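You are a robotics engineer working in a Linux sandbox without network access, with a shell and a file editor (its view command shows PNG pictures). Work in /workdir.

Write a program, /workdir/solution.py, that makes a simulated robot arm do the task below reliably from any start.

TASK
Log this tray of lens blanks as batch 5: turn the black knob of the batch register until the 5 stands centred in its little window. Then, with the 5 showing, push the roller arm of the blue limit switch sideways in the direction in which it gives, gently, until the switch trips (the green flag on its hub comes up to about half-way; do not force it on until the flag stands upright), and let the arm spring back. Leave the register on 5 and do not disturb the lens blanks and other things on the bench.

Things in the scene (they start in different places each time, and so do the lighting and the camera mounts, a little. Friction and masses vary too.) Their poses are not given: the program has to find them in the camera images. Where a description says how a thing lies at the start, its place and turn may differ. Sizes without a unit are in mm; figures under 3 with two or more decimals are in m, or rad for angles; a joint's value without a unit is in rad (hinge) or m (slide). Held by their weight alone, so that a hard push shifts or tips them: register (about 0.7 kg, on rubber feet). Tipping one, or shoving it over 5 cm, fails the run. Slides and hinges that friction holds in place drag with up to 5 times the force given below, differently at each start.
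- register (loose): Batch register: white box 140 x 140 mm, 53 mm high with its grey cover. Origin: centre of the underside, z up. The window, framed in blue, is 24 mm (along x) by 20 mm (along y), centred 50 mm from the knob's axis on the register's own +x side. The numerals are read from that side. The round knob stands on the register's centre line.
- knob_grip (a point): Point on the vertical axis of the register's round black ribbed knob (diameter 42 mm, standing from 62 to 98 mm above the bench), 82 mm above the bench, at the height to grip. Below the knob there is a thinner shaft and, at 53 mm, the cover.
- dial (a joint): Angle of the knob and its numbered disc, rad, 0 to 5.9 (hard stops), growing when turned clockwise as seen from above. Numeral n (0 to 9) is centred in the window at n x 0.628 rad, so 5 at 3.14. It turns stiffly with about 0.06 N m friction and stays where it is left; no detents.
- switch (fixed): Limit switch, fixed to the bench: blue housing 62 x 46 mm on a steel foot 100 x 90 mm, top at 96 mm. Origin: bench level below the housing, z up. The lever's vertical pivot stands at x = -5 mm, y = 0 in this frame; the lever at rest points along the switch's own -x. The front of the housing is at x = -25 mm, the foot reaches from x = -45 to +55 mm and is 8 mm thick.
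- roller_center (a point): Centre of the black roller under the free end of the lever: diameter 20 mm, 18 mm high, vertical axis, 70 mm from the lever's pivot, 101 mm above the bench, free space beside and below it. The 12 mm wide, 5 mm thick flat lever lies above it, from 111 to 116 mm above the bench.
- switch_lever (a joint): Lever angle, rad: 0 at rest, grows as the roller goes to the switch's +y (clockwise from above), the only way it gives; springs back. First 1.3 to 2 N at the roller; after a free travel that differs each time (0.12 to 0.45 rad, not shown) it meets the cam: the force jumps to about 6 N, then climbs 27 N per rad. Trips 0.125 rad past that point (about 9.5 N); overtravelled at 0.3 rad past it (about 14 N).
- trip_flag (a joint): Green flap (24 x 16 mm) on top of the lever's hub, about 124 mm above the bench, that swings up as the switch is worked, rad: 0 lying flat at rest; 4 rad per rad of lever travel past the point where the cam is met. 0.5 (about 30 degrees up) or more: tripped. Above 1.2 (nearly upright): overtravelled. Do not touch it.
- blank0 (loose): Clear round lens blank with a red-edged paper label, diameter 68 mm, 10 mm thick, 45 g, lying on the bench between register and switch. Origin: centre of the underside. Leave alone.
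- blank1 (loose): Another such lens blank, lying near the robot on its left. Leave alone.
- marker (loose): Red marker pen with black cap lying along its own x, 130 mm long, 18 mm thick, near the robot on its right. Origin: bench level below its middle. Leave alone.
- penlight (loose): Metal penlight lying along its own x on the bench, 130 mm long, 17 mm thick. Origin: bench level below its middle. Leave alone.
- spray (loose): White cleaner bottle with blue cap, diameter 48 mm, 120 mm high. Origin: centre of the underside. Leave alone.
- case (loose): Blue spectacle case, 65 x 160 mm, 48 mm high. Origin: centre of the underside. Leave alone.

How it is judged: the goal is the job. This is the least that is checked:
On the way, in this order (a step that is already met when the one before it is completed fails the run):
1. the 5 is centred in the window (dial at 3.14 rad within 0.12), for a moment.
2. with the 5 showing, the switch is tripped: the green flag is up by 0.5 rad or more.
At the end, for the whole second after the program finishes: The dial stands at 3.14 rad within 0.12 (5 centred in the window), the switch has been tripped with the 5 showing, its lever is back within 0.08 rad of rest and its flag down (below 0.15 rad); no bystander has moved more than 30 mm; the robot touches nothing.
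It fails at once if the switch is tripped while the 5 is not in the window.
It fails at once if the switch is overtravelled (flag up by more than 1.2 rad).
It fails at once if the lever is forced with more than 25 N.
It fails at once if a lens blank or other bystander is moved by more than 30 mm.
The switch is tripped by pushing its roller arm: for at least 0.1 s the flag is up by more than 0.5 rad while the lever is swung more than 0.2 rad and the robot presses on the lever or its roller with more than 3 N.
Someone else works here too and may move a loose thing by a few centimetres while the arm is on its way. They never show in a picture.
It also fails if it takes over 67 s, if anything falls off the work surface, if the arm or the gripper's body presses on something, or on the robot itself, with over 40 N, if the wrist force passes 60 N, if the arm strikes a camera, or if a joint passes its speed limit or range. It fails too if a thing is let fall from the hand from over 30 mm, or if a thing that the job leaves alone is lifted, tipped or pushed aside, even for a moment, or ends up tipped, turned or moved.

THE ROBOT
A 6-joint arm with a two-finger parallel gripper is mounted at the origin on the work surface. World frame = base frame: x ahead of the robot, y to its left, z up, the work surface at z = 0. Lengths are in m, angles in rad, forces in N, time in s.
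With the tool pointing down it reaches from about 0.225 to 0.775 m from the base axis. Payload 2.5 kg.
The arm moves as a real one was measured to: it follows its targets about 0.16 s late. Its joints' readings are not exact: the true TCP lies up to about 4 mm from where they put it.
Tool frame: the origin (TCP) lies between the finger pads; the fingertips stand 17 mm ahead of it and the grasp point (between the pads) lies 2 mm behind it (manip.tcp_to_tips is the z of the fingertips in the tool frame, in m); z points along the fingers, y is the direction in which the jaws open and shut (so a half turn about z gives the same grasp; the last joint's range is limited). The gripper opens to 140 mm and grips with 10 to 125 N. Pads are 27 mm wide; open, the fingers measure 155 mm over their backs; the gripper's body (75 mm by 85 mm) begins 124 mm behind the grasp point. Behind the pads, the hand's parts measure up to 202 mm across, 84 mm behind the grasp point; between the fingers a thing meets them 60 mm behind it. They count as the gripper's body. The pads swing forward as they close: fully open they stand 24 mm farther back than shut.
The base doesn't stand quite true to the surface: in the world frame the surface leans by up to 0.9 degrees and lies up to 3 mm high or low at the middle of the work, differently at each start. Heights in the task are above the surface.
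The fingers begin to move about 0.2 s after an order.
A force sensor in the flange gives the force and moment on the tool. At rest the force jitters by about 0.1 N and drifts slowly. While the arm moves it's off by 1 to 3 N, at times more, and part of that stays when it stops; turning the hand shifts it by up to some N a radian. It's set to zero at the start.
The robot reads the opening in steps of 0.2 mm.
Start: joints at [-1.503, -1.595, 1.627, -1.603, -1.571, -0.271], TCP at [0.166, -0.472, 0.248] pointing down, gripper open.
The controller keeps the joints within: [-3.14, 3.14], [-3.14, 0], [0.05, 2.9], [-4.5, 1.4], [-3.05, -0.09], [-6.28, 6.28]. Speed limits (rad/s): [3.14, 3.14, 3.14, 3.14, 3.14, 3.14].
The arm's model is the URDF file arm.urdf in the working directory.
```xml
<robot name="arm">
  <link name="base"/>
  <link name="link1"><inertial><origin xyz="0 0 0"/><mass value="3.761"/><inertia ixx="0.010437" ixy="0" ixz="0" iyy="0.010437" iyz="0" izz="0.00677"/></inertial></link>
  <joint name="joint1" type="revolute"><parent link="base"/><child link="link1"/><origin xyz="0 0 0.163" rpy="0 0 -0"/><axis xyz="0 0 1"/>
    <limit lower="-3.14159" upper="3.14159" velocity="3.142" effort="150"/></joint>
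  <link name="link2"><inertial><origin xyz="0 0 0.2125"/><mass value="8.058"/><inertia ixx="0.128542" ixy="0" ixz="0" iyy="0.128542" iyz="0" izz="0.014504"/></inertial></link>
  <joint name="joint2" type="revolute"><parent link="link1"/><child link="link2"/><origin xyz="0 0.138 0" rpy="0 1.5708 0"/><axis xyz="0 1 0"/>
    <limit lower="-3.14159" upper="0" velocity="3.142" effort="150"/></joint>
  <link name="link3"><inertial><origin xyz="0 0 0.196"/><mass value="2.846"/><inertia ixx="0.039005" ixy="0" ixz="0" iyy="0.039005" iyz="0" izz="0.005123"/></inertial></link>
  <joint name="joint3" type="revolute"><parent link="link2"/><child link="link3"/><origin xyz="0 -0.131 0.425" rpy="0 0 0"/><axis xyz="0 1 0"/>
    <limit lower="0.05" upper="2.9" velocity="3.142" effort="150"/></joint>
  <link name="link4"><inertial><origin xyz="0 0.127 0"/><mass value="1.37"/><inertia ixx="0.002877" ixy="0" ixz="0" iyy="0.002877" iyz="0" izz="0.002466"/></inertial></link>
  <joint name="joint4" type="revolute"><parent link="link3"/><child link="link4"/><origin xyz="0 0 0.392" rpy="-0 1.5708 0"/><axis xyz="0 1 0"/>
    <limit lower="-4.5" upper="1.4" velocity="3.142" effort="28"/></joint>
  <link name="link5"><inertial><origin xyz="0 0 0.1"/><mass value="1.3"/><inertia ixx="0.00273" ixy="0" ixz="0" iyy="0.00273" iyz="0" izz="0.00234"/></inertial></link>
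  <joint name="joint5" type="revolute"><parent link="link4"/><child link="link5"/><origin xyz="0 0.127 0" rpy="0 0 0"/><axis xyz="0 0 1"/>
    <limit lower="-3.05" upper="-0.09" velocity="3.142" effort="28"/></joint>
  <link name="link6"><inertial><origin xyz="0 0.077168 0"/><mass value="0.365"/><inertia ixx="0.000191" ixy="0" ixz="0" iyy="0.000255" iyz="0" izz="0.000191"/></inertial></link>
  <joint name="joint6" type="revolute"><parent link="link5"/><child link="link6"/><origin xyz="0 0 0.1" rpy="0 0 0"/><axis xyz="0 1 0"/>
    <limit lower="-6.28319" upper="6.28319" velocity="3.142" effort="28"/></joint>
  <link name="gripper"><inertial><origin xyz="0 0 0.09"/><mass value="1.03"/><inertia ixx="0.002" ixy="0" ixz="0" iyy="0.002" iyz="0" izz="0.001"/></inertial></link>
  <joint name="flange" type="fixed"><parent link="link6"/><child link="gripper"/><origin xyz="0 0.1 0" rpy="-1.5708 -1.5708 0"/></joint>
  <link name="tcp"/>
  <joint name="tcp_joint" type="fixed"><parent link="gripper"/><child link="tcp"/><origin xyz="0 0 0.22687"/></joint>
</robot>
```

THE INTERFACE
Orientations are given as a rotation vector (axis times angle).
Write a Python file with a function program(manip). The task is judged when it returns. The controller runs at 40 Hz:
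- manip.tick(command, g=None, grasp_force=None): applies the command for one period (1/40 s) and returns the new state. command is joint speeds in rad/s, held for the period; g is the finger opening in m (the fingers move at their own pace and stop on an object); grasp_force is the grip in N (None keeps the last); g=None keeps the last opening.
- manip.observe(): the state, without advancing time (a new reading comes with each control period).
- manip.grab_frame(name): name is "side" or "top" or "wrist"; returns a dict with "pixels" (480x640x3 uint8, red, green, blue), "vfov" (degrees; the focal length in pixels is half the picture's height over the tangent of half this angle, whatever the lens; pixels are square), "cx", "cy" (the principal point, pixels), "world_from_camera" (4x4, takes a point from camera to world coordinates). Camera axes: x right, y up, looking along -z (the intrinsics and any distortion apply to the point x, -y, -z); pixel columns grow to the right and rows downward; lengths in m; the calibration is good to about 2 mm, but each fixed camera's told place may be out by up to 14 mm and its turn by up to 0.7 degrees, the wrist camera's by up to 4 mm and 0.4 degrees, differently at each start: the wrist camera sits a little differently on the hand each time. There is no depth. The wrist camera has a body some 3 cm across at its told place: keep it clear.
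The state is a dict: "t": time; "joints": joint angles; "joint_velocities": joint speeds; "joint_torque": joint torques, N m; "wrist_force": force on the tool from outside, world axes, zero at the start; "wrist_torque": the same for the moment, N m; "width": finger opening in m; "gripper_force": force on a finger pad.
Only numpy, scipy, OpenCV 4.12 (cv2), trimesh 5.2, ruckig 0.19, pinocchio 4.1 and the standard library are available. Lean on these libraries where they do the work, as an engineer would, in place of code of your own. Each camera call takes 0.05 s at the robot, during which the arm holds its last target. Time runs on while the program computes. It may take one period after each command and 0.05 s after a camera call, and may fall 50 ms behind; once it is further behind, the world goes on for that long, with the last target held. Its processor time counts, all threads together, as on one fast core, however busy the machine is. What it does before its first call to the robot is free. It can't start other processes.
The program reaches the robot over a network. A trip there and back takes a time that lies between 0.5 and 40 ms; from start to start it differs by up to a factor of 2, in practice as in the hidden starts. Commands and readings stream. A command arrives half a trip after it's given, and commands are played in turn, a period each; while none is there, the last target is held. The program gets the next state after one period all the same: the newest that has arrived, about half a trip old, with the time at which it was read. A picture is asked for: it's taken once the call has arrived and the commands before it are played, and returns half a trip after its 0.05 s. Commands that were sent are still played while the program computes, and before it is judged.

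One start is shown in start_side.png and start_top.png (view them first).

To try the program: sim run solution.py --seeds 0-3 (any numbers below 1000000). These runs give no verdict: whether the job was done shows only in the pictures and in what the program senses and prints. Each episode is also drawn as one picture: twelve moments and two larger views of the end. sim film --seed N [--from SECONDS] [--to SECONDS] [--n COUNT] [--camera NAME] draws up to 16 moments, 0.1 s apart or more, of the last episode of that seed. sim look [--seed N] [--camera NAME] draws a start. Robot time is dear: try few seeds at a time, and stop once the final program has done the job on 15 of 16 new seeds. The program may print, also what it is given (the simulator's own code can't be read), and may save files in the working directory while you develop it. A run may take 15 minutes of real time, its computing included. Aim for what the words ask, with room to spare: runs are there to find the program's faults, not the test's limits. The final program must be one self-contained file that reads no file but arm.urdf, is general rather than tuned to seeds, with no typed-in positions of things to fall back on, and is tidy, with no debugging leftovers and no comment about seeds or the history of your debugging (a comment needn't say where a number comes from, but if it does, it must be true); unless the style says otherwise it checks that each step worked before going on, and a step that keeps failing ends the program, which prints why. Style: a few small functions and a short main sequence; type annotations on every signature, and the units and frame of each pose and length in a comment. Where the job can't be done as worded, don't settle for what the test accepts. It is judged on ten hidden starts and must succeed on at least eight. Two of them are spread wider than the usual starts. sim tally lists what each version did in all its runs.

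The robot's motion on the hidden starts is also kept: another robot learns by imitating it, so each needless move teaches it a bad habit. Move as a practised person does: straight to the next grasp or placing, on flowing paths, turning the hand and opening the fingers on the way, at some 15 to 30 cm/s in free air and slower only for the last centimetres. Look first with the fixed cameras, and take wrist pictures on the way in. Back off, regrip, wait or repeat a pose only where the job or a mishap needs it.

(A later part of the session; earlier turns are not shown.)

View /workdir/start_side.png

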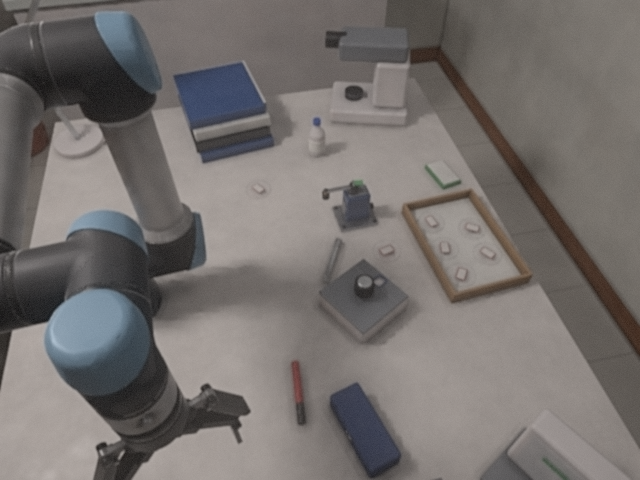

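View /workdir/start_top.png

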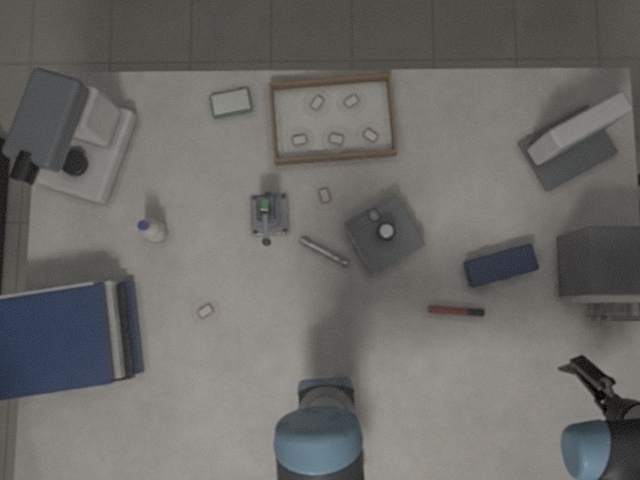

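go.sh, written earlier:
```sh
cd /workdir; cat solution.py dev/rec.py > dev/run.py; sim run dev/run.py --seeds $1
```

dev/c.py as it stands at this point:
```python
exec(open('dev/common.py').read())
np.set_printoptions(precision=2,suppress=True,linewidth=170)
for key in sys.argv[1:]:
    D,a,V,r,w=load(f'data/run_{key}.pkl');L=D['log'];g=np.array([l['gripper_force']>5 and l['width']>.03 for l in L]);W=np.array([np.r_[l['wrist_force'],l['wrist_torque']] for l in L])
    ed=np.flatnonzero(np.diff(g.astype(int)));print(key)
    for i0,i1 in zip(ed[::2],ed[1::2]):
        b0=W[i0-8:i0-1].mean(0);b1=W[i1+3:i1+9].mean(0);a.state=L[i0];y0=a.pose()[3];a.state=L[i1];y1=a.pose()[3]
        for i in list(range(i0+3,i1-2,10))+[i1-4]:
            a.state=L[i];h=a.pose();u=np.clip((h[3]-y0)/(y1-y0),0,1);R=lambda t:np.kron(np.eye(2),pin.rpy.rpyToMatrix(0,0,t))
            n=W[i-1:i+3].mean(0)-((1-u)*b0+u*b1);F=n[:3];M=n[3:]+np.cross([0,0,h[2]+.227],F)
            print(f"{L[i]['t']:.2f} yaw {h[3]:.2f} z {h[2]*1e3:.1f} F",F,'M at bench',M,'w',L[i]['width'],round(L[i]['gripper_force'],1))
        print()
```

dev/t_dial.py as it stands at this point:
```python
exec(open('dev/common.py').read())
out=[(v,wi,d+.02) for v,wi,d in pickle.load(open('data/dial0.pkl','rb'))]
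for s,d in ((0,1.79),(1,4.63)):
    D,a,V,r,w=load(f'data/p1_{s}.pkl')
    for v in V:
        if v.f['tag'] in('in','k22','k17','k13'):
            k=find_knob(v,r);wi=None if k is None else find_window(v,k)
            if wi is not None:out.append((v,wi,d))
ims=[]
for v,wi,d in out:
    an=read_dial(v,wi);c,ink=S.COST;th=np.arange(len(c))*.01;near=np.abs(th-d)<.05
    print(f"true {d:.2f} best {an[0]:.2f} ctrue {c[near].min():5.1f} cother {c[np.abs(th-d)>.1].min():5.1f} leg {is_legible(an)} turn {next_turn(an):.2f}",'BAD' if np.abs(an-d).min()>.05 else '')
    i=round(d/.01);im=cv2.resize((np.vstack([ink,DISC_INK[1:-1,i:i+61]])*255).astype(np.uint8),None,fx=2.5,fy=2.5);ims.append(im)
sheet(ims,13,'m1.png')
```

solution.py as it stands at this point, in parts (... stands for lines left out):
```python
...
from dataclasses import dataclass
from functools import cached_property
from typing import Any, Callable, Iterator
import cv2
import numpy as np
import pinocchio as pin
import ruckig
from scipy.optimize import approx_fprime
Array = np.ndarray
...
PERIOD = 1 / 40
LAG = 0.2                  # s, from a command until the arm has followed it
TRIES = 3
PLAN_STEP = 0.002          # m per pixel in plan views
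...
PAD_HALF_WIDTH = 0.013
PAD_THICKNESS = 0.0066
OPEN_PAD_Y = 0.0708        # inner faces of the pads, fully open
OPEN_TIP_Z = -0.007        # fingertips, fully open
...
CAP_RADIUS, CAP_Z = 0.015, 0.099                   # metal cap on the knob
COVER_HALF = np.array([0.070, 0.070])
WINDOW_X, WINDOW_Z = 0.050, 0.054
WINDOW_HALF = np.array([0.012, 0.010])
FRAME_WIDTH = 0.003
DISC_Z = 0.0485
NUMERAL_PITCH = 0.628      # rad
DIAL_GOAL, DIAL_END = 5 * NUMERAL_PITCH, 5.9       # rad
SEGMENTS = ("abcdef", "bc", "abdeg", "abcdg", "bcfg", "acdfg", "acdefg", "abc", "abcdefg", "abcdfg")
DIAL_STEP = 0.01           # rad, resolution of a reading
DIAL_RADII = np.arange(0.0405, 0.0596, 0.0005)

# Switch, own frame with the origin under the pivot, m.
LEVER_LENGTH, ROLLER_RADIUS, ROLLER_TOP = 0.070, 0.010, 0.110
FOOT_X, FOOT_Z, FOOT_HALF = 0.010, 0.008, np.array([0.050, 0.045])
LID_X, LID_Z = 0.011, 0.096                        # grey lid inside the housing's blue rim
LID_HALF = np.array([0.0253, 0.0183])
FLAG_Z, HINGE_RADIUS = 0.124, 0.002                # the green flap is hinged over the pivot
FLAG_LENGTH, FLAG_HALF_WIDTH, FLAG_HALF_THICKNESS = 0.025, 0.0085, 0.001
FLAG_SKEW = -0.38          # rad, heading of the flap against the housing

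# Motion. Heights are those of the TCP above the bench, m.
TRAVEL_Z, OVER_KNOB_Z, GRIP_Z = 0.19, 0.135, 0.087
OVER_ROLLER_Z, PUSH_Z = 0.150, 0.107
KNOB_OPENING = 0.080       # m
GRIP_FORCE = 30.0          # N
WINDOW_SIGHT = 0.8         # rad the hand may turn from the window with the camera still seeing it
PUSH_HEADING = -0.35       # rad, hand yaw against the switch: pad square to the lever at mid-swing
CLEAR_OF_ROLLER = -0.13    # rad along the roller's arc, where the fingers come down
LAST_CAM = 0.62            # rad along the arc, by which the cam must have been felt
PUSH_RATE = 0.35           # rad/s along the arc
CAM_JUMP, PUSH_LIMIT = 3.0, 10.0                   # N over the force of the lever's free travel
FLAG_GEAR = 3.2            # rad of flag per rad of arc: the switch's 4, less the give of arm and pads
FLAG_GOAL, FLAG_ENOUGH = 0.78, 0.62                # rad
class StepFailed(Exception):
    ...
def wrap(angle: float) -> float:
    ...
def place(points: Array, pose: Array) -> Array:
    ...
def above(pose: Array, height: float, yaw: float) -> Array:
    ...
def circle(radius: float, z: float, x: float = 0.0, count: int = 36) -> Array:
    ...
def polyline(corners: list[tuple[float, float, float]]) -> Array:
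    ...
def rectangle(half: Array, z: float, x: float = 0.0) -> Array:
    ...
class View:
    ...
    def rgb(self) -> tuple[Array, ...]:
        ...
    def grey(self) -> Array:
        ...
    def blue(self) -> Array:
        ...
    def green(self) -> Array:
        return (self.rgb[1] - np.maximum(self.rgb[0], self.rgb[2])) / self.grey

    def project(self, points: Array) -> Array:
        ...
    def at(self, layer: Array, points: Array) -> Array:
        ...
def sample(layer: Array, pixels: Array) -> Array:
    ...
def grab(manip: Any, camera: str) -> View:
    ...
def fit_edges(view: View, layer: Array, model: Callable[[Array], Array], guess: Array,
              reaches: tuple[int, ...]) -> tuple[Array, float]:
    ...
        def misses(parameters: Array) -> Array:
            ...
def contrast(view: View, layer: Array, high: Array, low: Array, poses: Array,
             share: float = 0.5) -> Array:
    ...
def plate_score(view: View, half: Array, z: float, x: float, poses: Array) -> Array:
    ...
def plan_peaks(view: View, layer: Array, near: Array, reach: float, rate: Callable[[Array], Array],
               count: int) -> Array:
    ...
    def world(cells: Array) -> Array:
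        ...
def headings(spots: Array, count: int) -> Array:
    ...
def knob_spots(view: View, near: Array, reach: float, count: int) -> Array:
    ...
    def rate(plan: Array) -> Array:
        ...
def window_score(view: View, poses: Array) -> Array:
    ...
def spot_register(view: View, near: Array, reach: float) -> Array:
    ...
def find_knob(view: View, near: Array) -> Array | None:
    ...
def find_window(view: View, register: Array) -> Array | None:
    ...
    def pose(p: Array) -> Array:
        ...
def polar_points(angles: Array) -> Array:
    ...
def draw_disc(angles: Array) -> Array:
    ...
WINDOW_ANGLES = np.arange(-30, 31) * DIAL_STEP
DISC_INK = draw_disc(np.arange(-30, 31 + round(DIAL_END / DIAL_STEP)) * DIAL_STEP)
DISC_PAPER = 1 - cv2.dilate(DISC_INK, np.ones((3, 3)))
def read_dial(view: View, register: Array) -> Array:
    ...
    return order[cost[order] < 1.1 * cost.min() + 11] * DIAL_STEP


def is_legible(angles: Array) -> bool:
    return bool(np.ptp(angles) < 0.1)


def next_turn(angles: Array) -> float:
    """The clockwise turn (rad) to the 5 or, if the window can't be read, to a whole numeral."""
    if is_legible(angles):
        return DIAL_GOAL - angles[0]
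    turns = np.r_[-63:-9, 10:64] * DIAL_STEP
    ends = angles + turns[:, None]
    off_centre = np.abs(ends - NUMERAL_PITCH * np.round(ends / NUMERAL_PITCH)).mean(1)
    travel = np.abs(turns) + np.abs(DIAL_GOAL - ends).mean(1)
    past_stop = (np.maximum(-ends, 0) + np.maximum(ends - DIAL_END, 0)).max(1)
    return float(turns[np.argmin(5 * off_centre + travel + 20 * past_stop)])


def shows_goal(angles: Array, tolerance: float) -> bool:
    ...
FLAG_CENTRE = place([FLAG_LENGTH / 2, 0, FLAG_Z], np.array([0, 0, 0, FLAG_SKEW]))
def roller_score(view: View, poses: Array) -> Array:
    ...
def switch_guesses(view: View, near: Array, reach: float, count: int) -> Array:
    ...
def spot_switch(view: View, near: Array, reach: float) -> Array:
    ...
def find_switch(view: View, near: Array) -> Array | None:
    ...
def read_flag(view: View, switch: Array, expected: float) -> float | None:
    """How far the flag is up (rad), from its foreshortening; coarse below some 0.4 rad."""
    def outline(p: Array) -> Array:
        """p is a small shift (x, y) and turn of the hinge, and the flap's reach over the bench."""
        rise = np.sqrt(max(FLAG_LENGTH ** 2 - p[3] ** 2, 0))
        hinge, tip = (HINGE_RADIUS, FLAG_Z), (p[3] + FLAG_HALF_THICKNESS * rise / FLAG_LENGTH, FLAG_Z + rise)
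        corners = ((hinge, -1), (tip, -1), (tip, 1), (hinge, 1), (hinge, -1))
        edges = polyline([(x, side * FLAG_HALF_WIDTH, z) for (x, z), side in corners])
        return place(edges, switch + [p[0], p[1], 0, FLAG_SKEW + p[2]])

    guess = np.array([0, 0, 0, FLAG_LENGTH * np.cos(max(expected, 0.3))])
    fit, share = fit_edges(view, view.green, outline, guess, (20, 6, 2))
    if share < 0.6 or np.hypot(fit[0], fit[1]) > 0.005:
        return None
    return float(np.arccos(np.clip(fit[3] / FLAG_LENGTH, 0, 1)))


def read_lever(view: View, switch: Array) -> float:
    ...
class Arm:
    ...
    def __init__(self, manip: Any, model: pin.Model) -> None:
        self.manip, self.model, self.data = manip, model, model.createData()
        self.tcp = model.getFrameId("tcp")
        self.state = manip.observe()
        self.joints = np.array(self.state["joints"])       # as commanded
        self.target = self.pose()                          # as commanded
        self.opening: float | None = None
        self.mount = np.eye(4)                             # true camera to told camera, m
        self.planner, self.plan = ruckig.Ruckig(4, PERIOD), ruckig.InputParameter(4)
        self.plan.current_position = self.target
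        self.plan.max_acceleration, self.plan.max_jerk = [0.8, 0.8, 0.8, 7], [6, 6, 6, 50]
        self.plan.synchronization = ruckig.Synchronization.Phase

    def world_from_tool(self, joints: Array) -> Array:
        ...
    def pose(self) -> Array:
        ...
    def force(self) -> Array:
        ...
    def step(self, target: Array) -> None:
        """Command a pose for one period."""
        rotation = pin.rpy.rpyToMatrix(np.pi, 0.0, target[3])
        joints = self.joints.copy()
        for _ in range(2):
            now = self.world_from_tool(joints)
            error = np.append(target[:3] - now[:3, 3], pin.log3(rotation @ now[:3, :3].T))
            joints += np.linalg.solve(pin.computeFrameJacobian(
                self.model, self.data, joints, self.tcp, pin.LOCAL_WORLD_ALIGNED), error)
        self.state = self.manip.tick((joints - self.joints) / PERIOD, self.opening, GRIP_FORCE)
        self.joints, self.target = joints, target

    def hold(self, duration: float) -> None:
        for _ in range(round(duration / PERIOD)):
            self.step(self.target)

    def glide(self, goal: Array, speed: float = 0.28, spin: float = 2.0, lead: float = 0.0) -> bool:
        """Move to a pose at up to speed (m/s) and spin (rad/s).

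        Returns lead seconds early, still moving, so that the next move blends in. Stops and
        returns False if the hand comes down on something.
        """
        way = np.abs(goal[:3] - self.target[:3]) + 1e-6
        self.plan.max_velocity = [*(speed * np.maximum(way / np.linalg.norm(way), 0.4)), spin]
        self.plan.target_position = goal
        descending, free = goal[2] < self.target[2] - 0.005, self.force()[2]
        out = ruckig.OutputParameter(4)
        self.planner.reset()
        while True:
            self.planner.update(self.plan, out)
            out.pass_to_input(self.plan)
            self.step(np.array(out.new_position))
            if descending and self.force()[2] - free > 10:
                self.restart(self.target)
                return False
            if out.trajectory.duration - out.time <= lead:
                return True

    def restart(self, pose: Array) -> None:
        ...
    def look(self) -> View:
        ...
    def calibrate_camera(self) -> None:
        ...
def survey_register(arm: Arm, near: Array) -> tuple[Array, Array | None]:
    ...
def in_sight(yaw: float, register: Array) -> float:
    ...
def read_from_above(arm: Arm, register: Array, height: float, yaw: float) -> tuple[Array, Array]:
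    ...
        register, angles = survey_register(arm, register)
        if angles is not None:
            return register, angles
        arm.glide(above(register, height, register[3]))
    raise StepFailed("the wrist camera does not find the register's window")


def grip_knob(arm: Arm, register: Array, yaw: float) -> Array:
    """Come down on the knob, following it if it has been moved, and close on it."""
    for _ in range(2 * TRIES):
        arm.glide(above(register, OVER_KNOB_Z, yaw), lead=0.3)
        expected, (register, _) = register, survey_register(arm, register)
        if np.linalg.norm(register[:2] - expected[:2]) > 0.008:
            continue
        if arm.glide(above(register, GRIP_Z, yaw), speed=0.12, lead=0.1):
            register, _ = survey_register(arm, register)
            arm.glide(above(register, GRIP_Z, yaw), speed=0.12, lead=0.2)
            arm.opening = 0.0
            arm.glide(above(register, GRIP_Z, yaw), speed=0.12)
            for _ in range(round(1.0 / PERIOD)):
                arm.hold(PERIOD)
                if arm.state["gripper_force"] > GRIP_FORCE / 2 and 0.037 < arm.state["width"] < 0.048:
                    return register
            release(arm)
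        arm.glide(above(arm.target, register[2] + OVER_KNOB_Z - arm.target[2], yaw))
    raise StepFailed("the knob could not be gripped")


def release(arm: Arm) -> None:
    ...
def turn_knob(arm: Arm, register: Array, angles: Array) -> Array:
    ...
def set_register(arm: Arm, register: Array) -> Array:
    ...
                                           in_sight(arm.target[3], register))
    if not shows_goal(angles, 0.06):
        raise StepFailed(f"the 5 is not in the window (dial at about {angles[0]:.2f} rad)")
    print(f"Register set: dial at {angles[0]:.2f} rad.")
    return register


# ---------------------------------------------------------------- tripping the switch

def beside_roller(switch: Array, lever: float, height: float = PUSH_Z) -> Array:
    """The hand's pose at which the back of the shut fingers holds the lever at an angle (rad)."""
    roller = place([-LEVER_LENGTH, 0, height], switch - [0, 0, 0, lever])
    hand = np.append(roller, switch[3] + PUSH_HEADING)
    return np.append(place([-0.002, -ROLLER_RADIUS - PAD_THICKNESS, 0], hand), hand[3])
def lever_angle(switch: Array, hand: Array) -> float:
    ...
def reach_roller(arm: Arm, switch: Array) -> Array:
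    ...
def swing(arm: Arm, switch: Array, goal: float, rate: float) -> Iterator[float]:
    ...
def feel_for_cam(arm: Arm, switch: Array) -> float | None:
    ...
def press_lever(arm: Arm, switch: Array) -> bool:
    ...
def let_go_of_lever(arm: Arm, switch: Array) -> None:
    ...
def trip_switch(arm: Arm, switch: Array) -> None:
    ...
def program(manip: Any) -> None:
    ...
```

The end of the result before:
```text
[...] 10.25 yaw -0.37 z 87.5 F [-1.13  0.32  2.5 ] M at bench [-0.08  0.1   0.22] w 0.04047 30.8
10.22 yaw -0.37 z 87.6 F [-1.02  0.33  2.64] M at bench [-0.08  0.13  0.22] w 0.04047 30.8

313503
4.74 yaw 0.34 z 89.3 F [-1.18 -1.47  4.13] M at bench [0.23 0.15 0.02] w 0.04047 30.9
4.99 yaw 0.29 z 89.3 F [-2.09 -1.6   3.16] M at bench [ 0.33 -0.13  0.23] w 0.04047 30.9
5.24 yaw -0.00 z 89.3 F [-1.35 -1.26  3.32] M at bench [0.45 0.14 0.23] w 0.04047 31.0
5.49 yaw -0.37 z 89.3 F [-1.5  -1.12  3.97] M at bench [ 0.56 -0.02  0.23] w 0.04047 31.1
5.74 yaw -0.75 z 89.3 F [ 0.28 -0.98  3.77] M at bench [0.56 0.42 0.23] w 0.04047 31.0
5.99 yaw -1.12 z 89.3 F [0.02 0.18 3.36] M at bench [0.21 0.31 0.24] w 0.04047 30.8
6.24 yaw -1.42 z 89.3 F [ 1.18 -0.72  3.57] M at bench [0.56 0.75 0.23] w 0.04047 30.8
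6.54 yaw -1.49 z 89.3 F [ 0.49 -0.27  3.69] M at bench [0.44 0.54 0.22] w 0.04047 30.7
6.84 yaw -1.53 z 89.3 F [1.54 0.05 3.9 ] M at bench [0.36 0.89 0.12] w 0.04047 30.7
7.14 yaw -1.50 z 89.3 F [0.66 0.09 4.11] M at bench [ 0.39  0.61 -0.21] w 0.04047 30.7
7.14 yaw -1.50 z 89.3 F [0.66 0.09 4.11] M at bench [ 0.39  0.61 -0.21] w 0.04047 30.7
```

```bash
cd /workdir; cat > dev/c.py <<'E'
exec(open('dev/common.py').read())
orig=S.fit_edges
def fe(*a):
    o=orig(*a);print('   fit',o[0],o[1]);return o
ims=[]
for key in sys.argv[1:]:
    D,a,V,r,w=load(f'data/run_{key}.pkl');L=D['log'];V=[v for v in V if v.f['s']['width']<.01];sw=find_switch(V[-1],w)
    if sw is None:sw=find_switch(V[-2],w)
    S.fit_edges=fe
    for v in V:
        print(v.f['tag']);s=find_switch(v,w)
        if s is None or read_flag(v,sw,.78) is None:ims.append(v.pixels[...,::-1])
    S.fit_edges=orig
    n=place([0,1,0],np.array([0,0,0,sw[3]-.35]));o=[]
    for l in L:
        a.state=l;h=a.pose()
        if l['t']>V[0].f['s']['t'] and h[2]<sw[2]+.111:o.append((l['t'],lever_angle(sw,h),-l['wrist_force']@n))
    o=np.array(o);k=o[:,1].argmax();print(key,' '.join(f"{x:.2f}:{f:.1f}" for t,x,f in o[:k+5:3]))
sheet(ims,3,'m1.png')
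E
python dev/c.py 313591 308592 315862 313503
```

View /workdir/m1.png

```text
10.2
   fit [ 0.6361 -0.1598  0.0024  0.1179] 0.9375
   fit [-0.0002 -0.0006 -0.0383  0.0224] 0.875
   fit [-0.0013 -0.0011 -0.0341  0.0224] 0.9375
10.7
   fit [ 0.6367 -0.16    0.0042  0.1134] 0.875
   fit [-0.0004  0.0003 -0.0761  0.0246] 0.84375
   fit [-0.0007 -0.0003 -0.0656  0.0244] 0.84375
13.9
   fit [ 0.6365 -0.1594  0.0036  0.116 ] 0.90625
   fit [-0.0012  0.0006 -0.0441  0.02  ] 0.65625
   fit [-0.0018  0.0006 -0.0489  0.0202] 0.625
15.8
   fit [ 0.6371 -0.1593  0.0027  0.1191] 0.875
   fit [-0.0006  0.0002 -0.036   0.0251] 0.84375
   fit [-0.0006  0.0003 -0.0392  0.025 ] 0.84375
313591 -0.13:-0.1 -0.12:-0.1 -0.10:0.4 -0.07:0.6 -0.05:0.4 -0.02:0.4 -0.00:2.5 0.03:2.6 0.05:2.6 0.08:2.1 0.10:2.1 0.13:1.9 0.16:2.6 0.18:2.1 0.21:2.3 0.23:2.3 0.26:1.8 0.29:1.9 0.31:2.8 0.34:2.7 0.36:2.6 0.39:2.8 0.42:3.4 0.44:5.6 0.46:6.5 0.49:7.3 0.51:8.0 0.53:8.0 0.56:9.7 0.59:9.9 0.61:10.1 0.63:10.9 0.65:11.7 0.66:12.3 0.67:12.3 0.67:11.7
12.6
   fit [ 0.5616  0.1226  0.0077 -0.1768] 0.78125
   fit [-0.0037 -0.0001  0.1557  0.0248] 0.96875
   fit [-0.0002 -0.0004  0.17    0.0249] 0.90625
13.0
   fit [ 0.5589  0.1255  0.0023 -0.166 ] 0.875
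   fit [-0.0011  0.0007  0.1266  0.025 ] 0.84375
   fit [-0.0011  0.      0.1299  0.0247] 0.875
15.9
   fit [ 0.5584  0.1258  0.0014 -0.1723] 0.875
   fit [-0.0019  0.      0.1192  0.02  ] 0.71875
   fit [-0.002   0.0006  0.1165  0.0197] 0.59375
16.1
   fit [ 0.5584  0.1259  0.0015 -0.1748] 0.90625
   fit [-0.0016  0.0004  0.1312  0.0198] 0.78125
   fit [-0.0019  0.001   0.1203  0.0196] 0.65625
17.8
   fit [ 0.5586  0.1251  0.0044 -0.1698] 0.84375
   fit [-0.0011 -0.      0.1169  0.0244] 0.90625
   fit [-0.0011 -0.0001  0.1209  0.0245] 0.90625
308592 -0.14:1.3 -0.14:1.2 -0.13:0.8 -0.11:0.6 -0.08:0.4 -0.06:0.9 -0.03:0.5 -0.01:0.9 0.02:2.6 0.04:3.1 0.07:2.4 0.10:2.5 0.12:2.9 0.15:2.3 0.17:3.0 0.20:3.5 0.23:3.4 0.25:3.3 0.28:6.3 0.30:7.2 0.32:8.0 0.35:8.4 0.38:8.7 0.40:10.5 0.43:9.6 0.45:10.9 0.48:9.9 0.49:10.5 0.51:11.4 0.51:11.6 0.51:12.2 0.51:11.4 0.51:11.5 0.49:10.4
13.4
   fit [ 0.5975  0.3204 -0.0016 -0.2988] 0.8125
   fit [-0.0007  0.0005  0.0459  0.0256] 0.9375
   fit [-0.0004  0.0007  0.0443  0.0256] 0.875
13.8
   fit [ 0.5966  0.3197 -0.0006 -0.2934] 0.9375
   fit [-0.0005 -0.0001  0.014   0.0242] 0.625
   fit [-0.0008 -0.0002  0.0126  0.0243] 0.65625
17.0
   fit [ 0.5964  0.3202  0.0001 -0.2879] 0.90625
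   fit [-0.0008  0.0008  0.0181  0.0201] 0.71875
   fit [-0.0015  0.0012  0.0212  0.0203] 0.6875
18.8
   fit [ 0.5971  0.3199 -0.001  -0.2923] 0.90625
   fit [-0.0004  0.0006  0.0125  0.0251] 0.90625
   fit [-0.0004  0.0006  0.0065  0.0251] 0.96875
315862 -0.13:-3.7 -0.12:-4.2 -0.11:-3.9 -0.09:-3.3 -0.07:-3.2 -0.04:-3.5 -0.02:-3.1 0.01:-1.4 0.03:-0.6 0.06:-1.3 0.08:-1.7 0.11:-1.6 0.14:-1.4 0.16:-1.4 0.19:-1.0 0.22:-1.0 0.24:-1.1 0.27:-1.4 0.29:-0.7 0.32:-0.8 0.35:-0.6 0.37:0.9 0.39:2.7 0.42:3.6 0.44:3.5 0.47:5.1 0.49:5.6 0.52:5.8 0.54:6.2 0.57:7.5 0.59:7.7 0.61:7.7 0.62:8.1 0.63:8.5 0.62:7.1
9.3
   fit [ 0.6056 -0.2493 -0.0001 -0.1876] 0.90625
   fit [-0.0007 -0.0006  0.0803  0.041 ] 0.5625
9.6
   fit [ 0.6063 -0.2487 -0.0011 -0.1935] 0.78125
   fit [-0.0007  0.0002  0.0639  0.0246] 0.75
   fit [-0.0007 -0.0004  0.0617  0.0247] 0.6875
10.0
   fit [ 0.6063 -0.2486 -0.0014 -0.1945] 0.84375
   fit [-0.0009  0.0001  0.0504  0.025 ] 0.84375
   fit [-0.0008 -0.0004  0.0325  0.0248] 0.8125
13.0
   fit [ 0.6063 -0.248  -0.0021 -0.1955] 0.9375
   fit [-0.0018  0.0004  0.0816  0.0206] 0.65625
   fit [-0.0016  0.0006  0.0678  0.0205] 0.6875
13.4
   fit [ 0.6062 -0.248  -0.0018 -0.1881] 0.9375
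   fit [-0.0016  0.0012  0.0727  0.019 ] 0.8125
   fit [-0.0015  0.0014  0.0632  0.0189] 0.8125
15.2
   fit [ 0.6063 -0.2492  0.0011 -0.1897] 0.90625
   fit [-0.0019 -0.0024  0.5084  0.0346] 0.375
313503 -0.14:-0.5 -0.13:0.4 -0.11:0.0 -0.09:-0.2 -0.07:-0.0 -0.04:-0.7 -0.01:1.1 0.01:0.7 0.04:1.6 0.06:1.9 0.09:1.2 0.11:0.6 0.14:1.3 0.17:0.8 0.19:1.1 0.22:1.3 0.25:0.9 0.27:1.4 0.30:1.3 0.32:3.5 0.34:6.0 0.37:6.3 0.39:7.0 0.42:8.0 0.44:8.1 0.47:9.6 0.49:9.4 0.52:9.6 0.54:10.1 0.55:10.8 0.56:10.8 0.56:10.9 0.57:11.3 0.59:10.6 0.59:11.4 0.60:11.5 0.58:10.2
```

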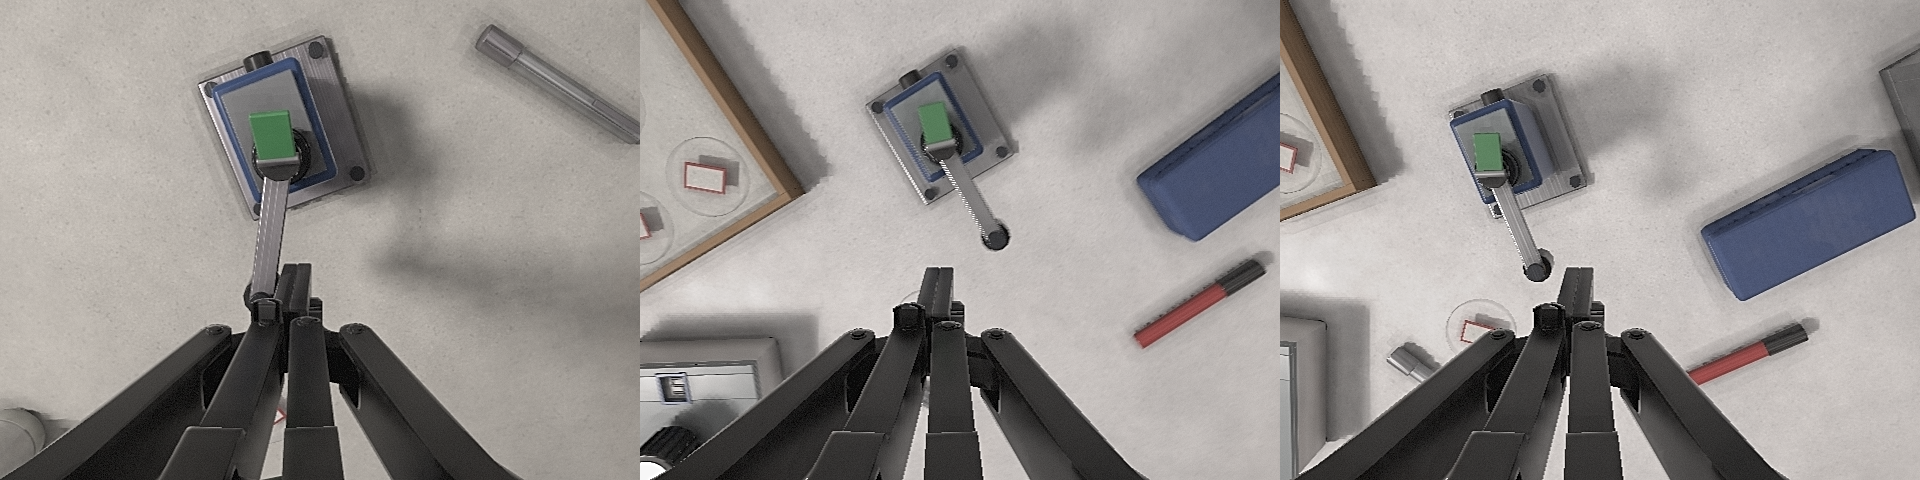

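View /workdir/m1.png

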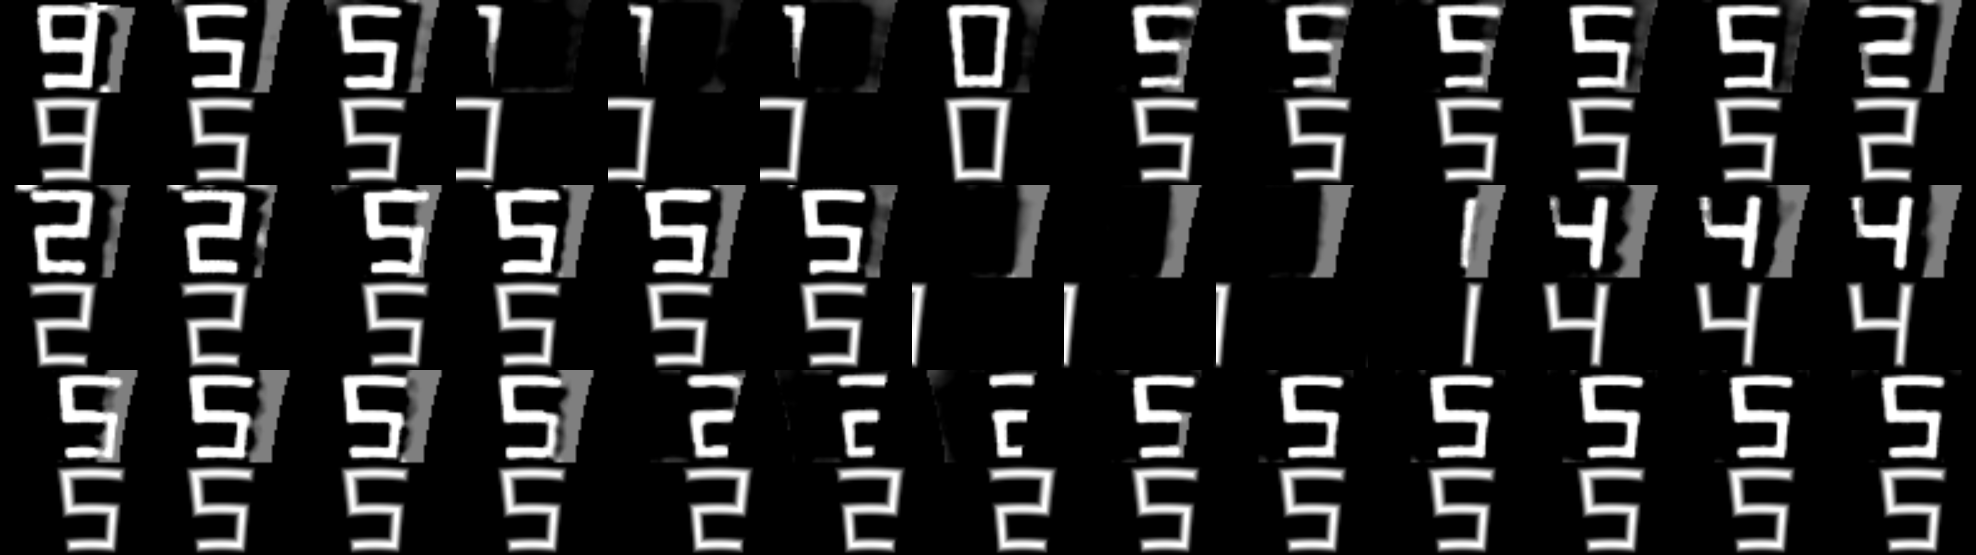

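```bash
cd /workdir; python - <<'E'
s=open('solution.py').read()
s=s.replace("GRIP_FORCE = 30.0          # N\n","GRIP_FORCE = 40.0          # N\nHOLD_DOWN = 20.0           # N pressed down on the knob, so that the register does not turn with it\nPRESS_GAIN, MAX_SINK = 1.5e-4, 0.006               # m/s per N of error; m\n")
s=s.replace("""        self.mount = np.eye(4) ""","""        self.press: float | None = None                    # upward wrist force to hold, N
        self.sink = 0.0                                    # m below the target, to hold that force
        self.mount = np.eye(4) """)
s=s.replace('''        """Command a pose for one period."""
''','''        """Command a pose for one period."""
        error = -20.0 if self.press is None else self.press - self.force()[2]
        self.sink = float(np.clip(self.sink + PRESS_GAIN * error * PERIOD, 0, MAX_SINK))
        position = target[:3] - [0, 0, self.sink]
''').replace("""            error = np.append(target[:3] - now[:3, 3], pin.log3(rotation @ now[:3, :3].T))
""","""            twist = np.append(position - now[:3, 3], pin.log3(rotation @ now[:3, :3].T))
""").replace("pin.LOCAL_WORLD_ALIGNED), error)","pin.LOCAL_WORLD_ALIGNED), twist)")
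s=s.replace('''    def glide(self''','''    def wait_for(self, condition: Callable[[], bool], patience: float) -> bool:
        """Hold still until a condition is met, for at most so long (s)."""
        for _ in range(round(patience / PERIOD)):
            if condition():
                return True
            self.step(self.target)
        return False

    def glide(self''')
s=s.replace('''def next_turn''','''def narrow(angles: Array, expected: Array) -> Array:
    """Those of the dial angles that agree with an earlier reading; all of them if none does."""
    agree = np.abs(angles[:, None] - expected).min(1) < 0.25
    return angles[agree] if agree.any() else angles


def next_turn''')
a=s.index('def grip_knob');b=s.index('# ---------------------------------------------------------------- tripping')
s=s[:a]+'''def close_on_knob(arm: Arm, pose: Array) -> bool:
    """Finish the move to the grip pose, close the fingers and press the register onto the bench."""
    arm.glide(pose, speed=0.12, lead=LAG)
    arm.opening = 0.0
    arm.glide(pose, speed=0.12)
    free = arm.force()[2]
    if not arm.wait_for(lambda: arm.state["gripper_force"] > GRIP_FORCE / 2
                        and 0.037 < arm.state["width"] < 0.048, 1.0):
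        return False
    arm.press = free + HOLD_DOWN
    arm.wait_for(lambda: arm.force()[2] > free + HOLD_DOWN / 3, 0.5)
    return True


def release(arm: Arm) -> None:
    arm.opening, arm.press = KNOB_OPENING, None
    if not arm.wait_for(lambda: arm.state["width"] > 0.043, 1.0):
        raise StepFailed("the fingers do not open")


def grip_knob(arm: Arm, register: Array, yaw: float) -> Array:
    """Come down on the knob, following it if it has been moved, and take hold of it."""
    for _ in range(2 * TRIES):
        arm.glide(above(register, OVER_KNOB_Z, yaw), lead=0.3)
        expected, (register, _) = register, survey_register(arm, register)
        if np.linalg.norm(register[:2] - expected[:2]) > 0.008:
            continue
        if arm.glide(above(register, GRIP_Z, yaw), speed=0.12, lead=0.1):
            register, _ = survey_register(arm, register)
            if close_on_knob(arm, above(register, GRIP_Z, yaw)):
                return register
            release(arm)
        arm.glide(np.array([*arm.target[:2], register[2] + OVER_KNOB_Z, yaw]))
    raise StepFailed("the knob could not be gripped")


def turn_knob(arm: Arm, register: Array, angles: Array) -> tuple[Array, Array]:
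    """Turn the gripped knob to the 5, going by the window as long as it is in sight.

    Gives the register's pose and the dial angles to be expected now.
    """
    for _ in range(2 * TRIES):
        turn = next_turn(angles)
        arm.glide(arm.target - [0, 0, 0, turn], spin=1.5)
        angles = angles + turn
        if abs(arm.target[3] - register[3]) > WINDOW_SIGHT + 0.2:
            break
        still_to_come = arm.pose()[3] - arm.target[3]
        register, seen = survey_register(arm, register)
        if seen is None:
            break
        angles = narrow(seen + still_to_come, angles)
        if shows_goal(angles, 0.04):
            break
    return register, angles


def set_register(arm: Arm, register: Array) -> None:
    """Bring the 5 to the middle of the window and check it with the knob let go."""
    arm.opening = KNOB_OPENING
    register, angles = read_from_above(arm, register, TRAVEL_Z, register[3])
    for _ in range(TRIES):
        if shows_goal(angles, DIAL_TOLERANCE):
            break
        turn = next_turn(angles)
        register = grip_knob(arm, register, in_sight(arm.target[3] - turn, register) + turn)
        register, expected = turn_knob(arm, register, angles)
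        release(arm)
        register, seen = read_from_above(arm, register, LEAVE_KNOB_Z, in_sight(arm.target[3], register))
        angles = narrow(seen, expected)
    if not shows_goal(angles, DIAL_TOLERANCE):
        raise StepFailed(f"the 5 is not in the window (dial at about {angles[0]:.2f} rad)")
    print(f"Register set: dial at {angles[0]:.2f} rad.")


'''+s[b:]
s=s.replace("TRAVEL_Z, OVER_KNOB_Z, GRIP_Z = 0.19, 0.135, 0.087","TRAVEL_Z, OVER_KNOB_Z, GRIP_Z, LEAVE_KNOB_Z = 0.19, 0.135, 0.089, 0.17")
s=s.replace("DIAL_STEP = 0.01 ","DIAL_TOLERANCE = 0.06      # rad\nDIAL_STEP = 0.01 ")
open('solution.py','w').write(s)
E
cat > dev/wr.py <<'E'
exec(open('dev/common.py').read())
np.set_printoptions(precision=2,suppress=True,linewidth=170)
for key in sys.argv[1:]:
    D,a,V,r,w=load(f'data/run_{key}.pkl');L=D['log'];g=np.array([l['gripper_force']>5 and l['width']>.03 for l in L]);W=np.array([np.r_[l['wrist_force'],l['wrist_torque']] for l in L])
    ed=np.flatnonzero(np.diff(g.astype(int)));print(key)
    for i0,i1 in zip(ed[::2],ed[1::2]):
        b0=W[i0-8:i0-1].mean(0);b1=W[i1+3:i1+9].mean(0);a.state=L[i0];y0=a.pose()[3];a.state=L[i1];y1=a.pose()[3]
        for i in list(range(i0+3,i1-2,10))+[i1-4]:
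            a.state=L[i];h=a.pose();u=np.clip((h[3]-y0)/(y1-y0),0,1)
            n=W[i-1:i+3].mean(0)-((1-u)*b0+u*b1);F=n[:3];M=n[3:]+np.cross([0,0,h[2]+.227],F)
            print(f"{L[i]['t']:.2f} yaw {h[3]:.2f} z {h[2]*1e3:.1f} F",F,'M at bench',M,'w',L[i]['width'],round(L[i]['gripper_force'],1))
        print()
E
bash dev/go.sh 3-4; python dev/an.py 308592 313591; python dev/wr.py 308592 313591
```

View /workdir/m2.png

```text
seed 3: ran (15.08 s)
  peaks (forces smoothed over 0.04 s; joint_speed as a share of its limit): {'wrist_N': 19.34, 'joint_speed': 0.63}
  printed:
    Register set: dial at 3.13 rad.
    Switch tripped: flag up by 0.67 rad.
    Lever back at -0.03 rad.
    KEY 308592
seed 4: ran (15.53 s)
  peaks (forces smoothed over 0.04 s; joint_speed as a share of its limit): {'wrist_N': 21.3, 'joint_speed': 0.62}
  printed:
    Register set: dial at 3.13 rad.
    Switch tripped: flag up by 0.68 rad.
    Lever back at 0.01 rad.
    KEY 313591
seed 3 drawn, picture: /workdir/pics/film_11_3.png
seed 4 drawn, picture: /workdir/pics/film_11_4.png
2 run
== 308592 [ 0.526  -0.228   0.     -0.2618] [ 0.5607  0.1188  0.     -0.1047]
1.8 hand [ 0.474 -0.264  0.199 -0.402] knob [ 0.5235 -0.2182 -0.0019] (np.float64(-0.252), array([0.51]), False) 0.08
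2.2 hand [ 0.524 -0.229  0.174 -0.294] knob [ 0.5217 -0.2174 -0.0042] (np.float64(-0.254), array([4.75]), False) 0.08
3.0 hand [ 0.523 -0.219  0.097 -0.312] knob [ 0.5219 -0.2183 -0.0016] (np.float64(-0.257), array([0.52]), False) 0.08
4.0 hand [ 0.522 -0.218  0.087 -0.549] knob [ 0.5225 -0.2188 -0.0005] (np.float64(-0.253), array([0.62]), True) 0.04
7.5 hand [ 0.522 -0.219  0.151 -1.497] knob [ 0.5225 -0.2176 -0.0021] (np.float64(-0.259), array([3.13]), True) 0.08
8.9 hand [ 0.492  0.046  0.184 -0.607] sw [ 0.5621  0.1232  0.0063 -0.1698] (0.0837732943169468, 0.25, np.float64(-1.002))
9.3 hand [ 0.486  0.1    0.182 -0.509] sw [ 0.559   0.1254  0.003  -0.1749] (0.16837765654990278, -0.02, np.float64(-0.362))
12.1 hand [ 0.494  0.155  0.11  -0.525] sw [ 0.5584  0.1258  0.0009 -0.1736] (0.6818259405788082, 0.31, np.float64(0.492))
13.7 hand [ 0.48   0.107  0.187 -0.525] sw [ 0.5589  0.1252  0.0028 -0.1607] (0.19907268341507756, -0.01, np.float64(-0.235))
== 313591 [ 0.49    0.144   0.     -0.5236] [ 0.626  -0.1556  0.      0.1047]
2.8 hand [ 0.463  0.09   0.195 -0.585] knob [0.5002 0.1422 0.0054] (np.float64(-0.541), array([1.12]), True) 0.08
3.5 hand [0.494 0.143 0.161 0.211] knob [0.499  0.1427 0.0039] (np.float64(-0.54), array([1.12]), True) 0.08
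4.2 hand [0.498 0.143 0.105 0.678] knob [0.4988 0.1422 0.0027] (np.float64(-0.537), array([1.12]), True) 0.08
6.4 hand [ 0.499  0.143  0.092 -1.3  ] knob [0.4993 0.1422 0.0048] (np.float64(-0.542), array([3.1]), True) 0.04
7.2 hand [ 0.499  0.142  0.125 -1.341] knob [0.4994 0.1417 0.0054] (np.float64(-0.546), array([3.13]), True) 0.08
8.6 hand [ 0.54  -0.135  0.186 -0.478] sw [ 0.6361 -0.1597  0.0033  0.115 ] (0.5942239420251351, -0.0, np.float64(0.537))
9.0 hand [ 0.552 -0.186  0.18  -0.275] sw [ 0.6368 -0.16    0.0043  0.1174] (0.37470185670960077, -0.0, np.float64(-0.015))
12.3 hand [ 0.572 -0.139  0.111 -0.234] sw [ 0.6365 -0.1593  0.0033  0.1175] (0.6889816689579169, 0.55, np.float64(0.672))
14.2 hand [ 0.566 -0.201  0.189 -0.233] sw [ 0.6371 -0.1594  0.0037  0.1137] (0.2154838187392201, 0.0, np.float64(-0.264))
308592
3.50 yaw -0.32 z 87.6 F [-1.57 -0.34  2.97] M at bench [0.1  0.01 0.03] w 0.039831 39.6
3.75 yaw -0.36 z 87.5 F [-3.38  2.    8.55] M at bench [-0.02 -0.01  0.18] w 0.040044 40.0
4.00 yaw -0.54 z 87.3 F [-5.03  3.46 14.47] M at bench [ 0.39 -0.04  0.17] w 0.040044 40.6
4.31 yaw -0.60 z 87.3 F [-6.48  3.85 16.77] M at bench [ 0.58 -0.26  0.16] w 0.040044 40.8
4.56 yaw -0.82 z 87.3 F [-5.47  6.05 17.53] M at bench [ 0.39 -0.29  0.19] w 0.040044 41.0
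4.81 yaw -1.18 z 87.3 F [-3.23  7.23 16.88] M at bench [ 0.26 -0.39  0.19] w 0.040044 41.1
5.06 yaw -1.56 z 87.2 F [-0.11  6.48 16.61] M at bench [ 0.43 -0.16  0.18] w 0.040044 41.0
5.31 yaw -1.93 z 87.2 F [ 2.44  6.31 16.51] M at bench [0.33 0.05 0.2 ] w 0.040044 40.8
5.56 yaw -2.31 z 87.2 F [ 4.46  4.86 16.62] M at bench [0.62 0.18 0.2 ] w 0.040044 40.5
5.81 yaw -2.68 z 87.2 F [ 5.58  2.2  15.45] M at bench [ 1.01 -0.11  0.21] w 0.040044 40.4
6.06 yaw -2.99 z 87.1 F [ 4.83  1.16 16.88] M at bench [ 1.25 -0.47  0.19] w 0.040044 40.5
6.21 yaw -3.05 z 87.1 F [ 4.89  0.53 17.33] M at bench [ 1.3  -0.42  0.18] w 0.040044 40.6

313591
4.72 yaw 0.68 z 92.1 F [-2.2  -0.72  6.48] M at bench [0.05 0.2  0.  ] w 0.039831 39.4
4.97 yaw 0.63 z 92.0 F [-4.93 -0.63 11.65] M at bench [-0.    0.07  0.22] w 0.039831 39.9
5.22 yaw 0.34 z 91.9 F [-7.11 -1.16 16.51] M at bench [0.24 0.19 0.23] w 0.040044 40.2
5.47 yaw -0.03 z 91.9 F [-8.64 -0.25 17.91] M at bench [0.14 0.11 0.24] w 0.040044 40.4
5.72 yaw -0.40 z 91.9 F [-8.37  1.77 20.24] M at bench [-0.2   0.35  0.23] w 0.040044 40.5
5.97 yaw -0.78 z 91.9 F [-6.85  3.39 19.08] M at bench [-0.3   0.76  0.23] w 0.040044 40.6
6.22 yaw -1.15 z 91.9 F [-5.02  5.79 19.74] M at bench [-0.54  1.14  0.23] w 0.040044 40.6
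6.53 yaw -1.33 z 91.9 F [-4.15  6.21 18.82] M at bench [-0.43  1.22  0.2 ] w 0.040044 40.7
6.56 yaw -1.33 z 91.9 F [-3.97  6.   18.42] M at bench [-0.44  1.17  0.21] w 0.040044 40.6
```

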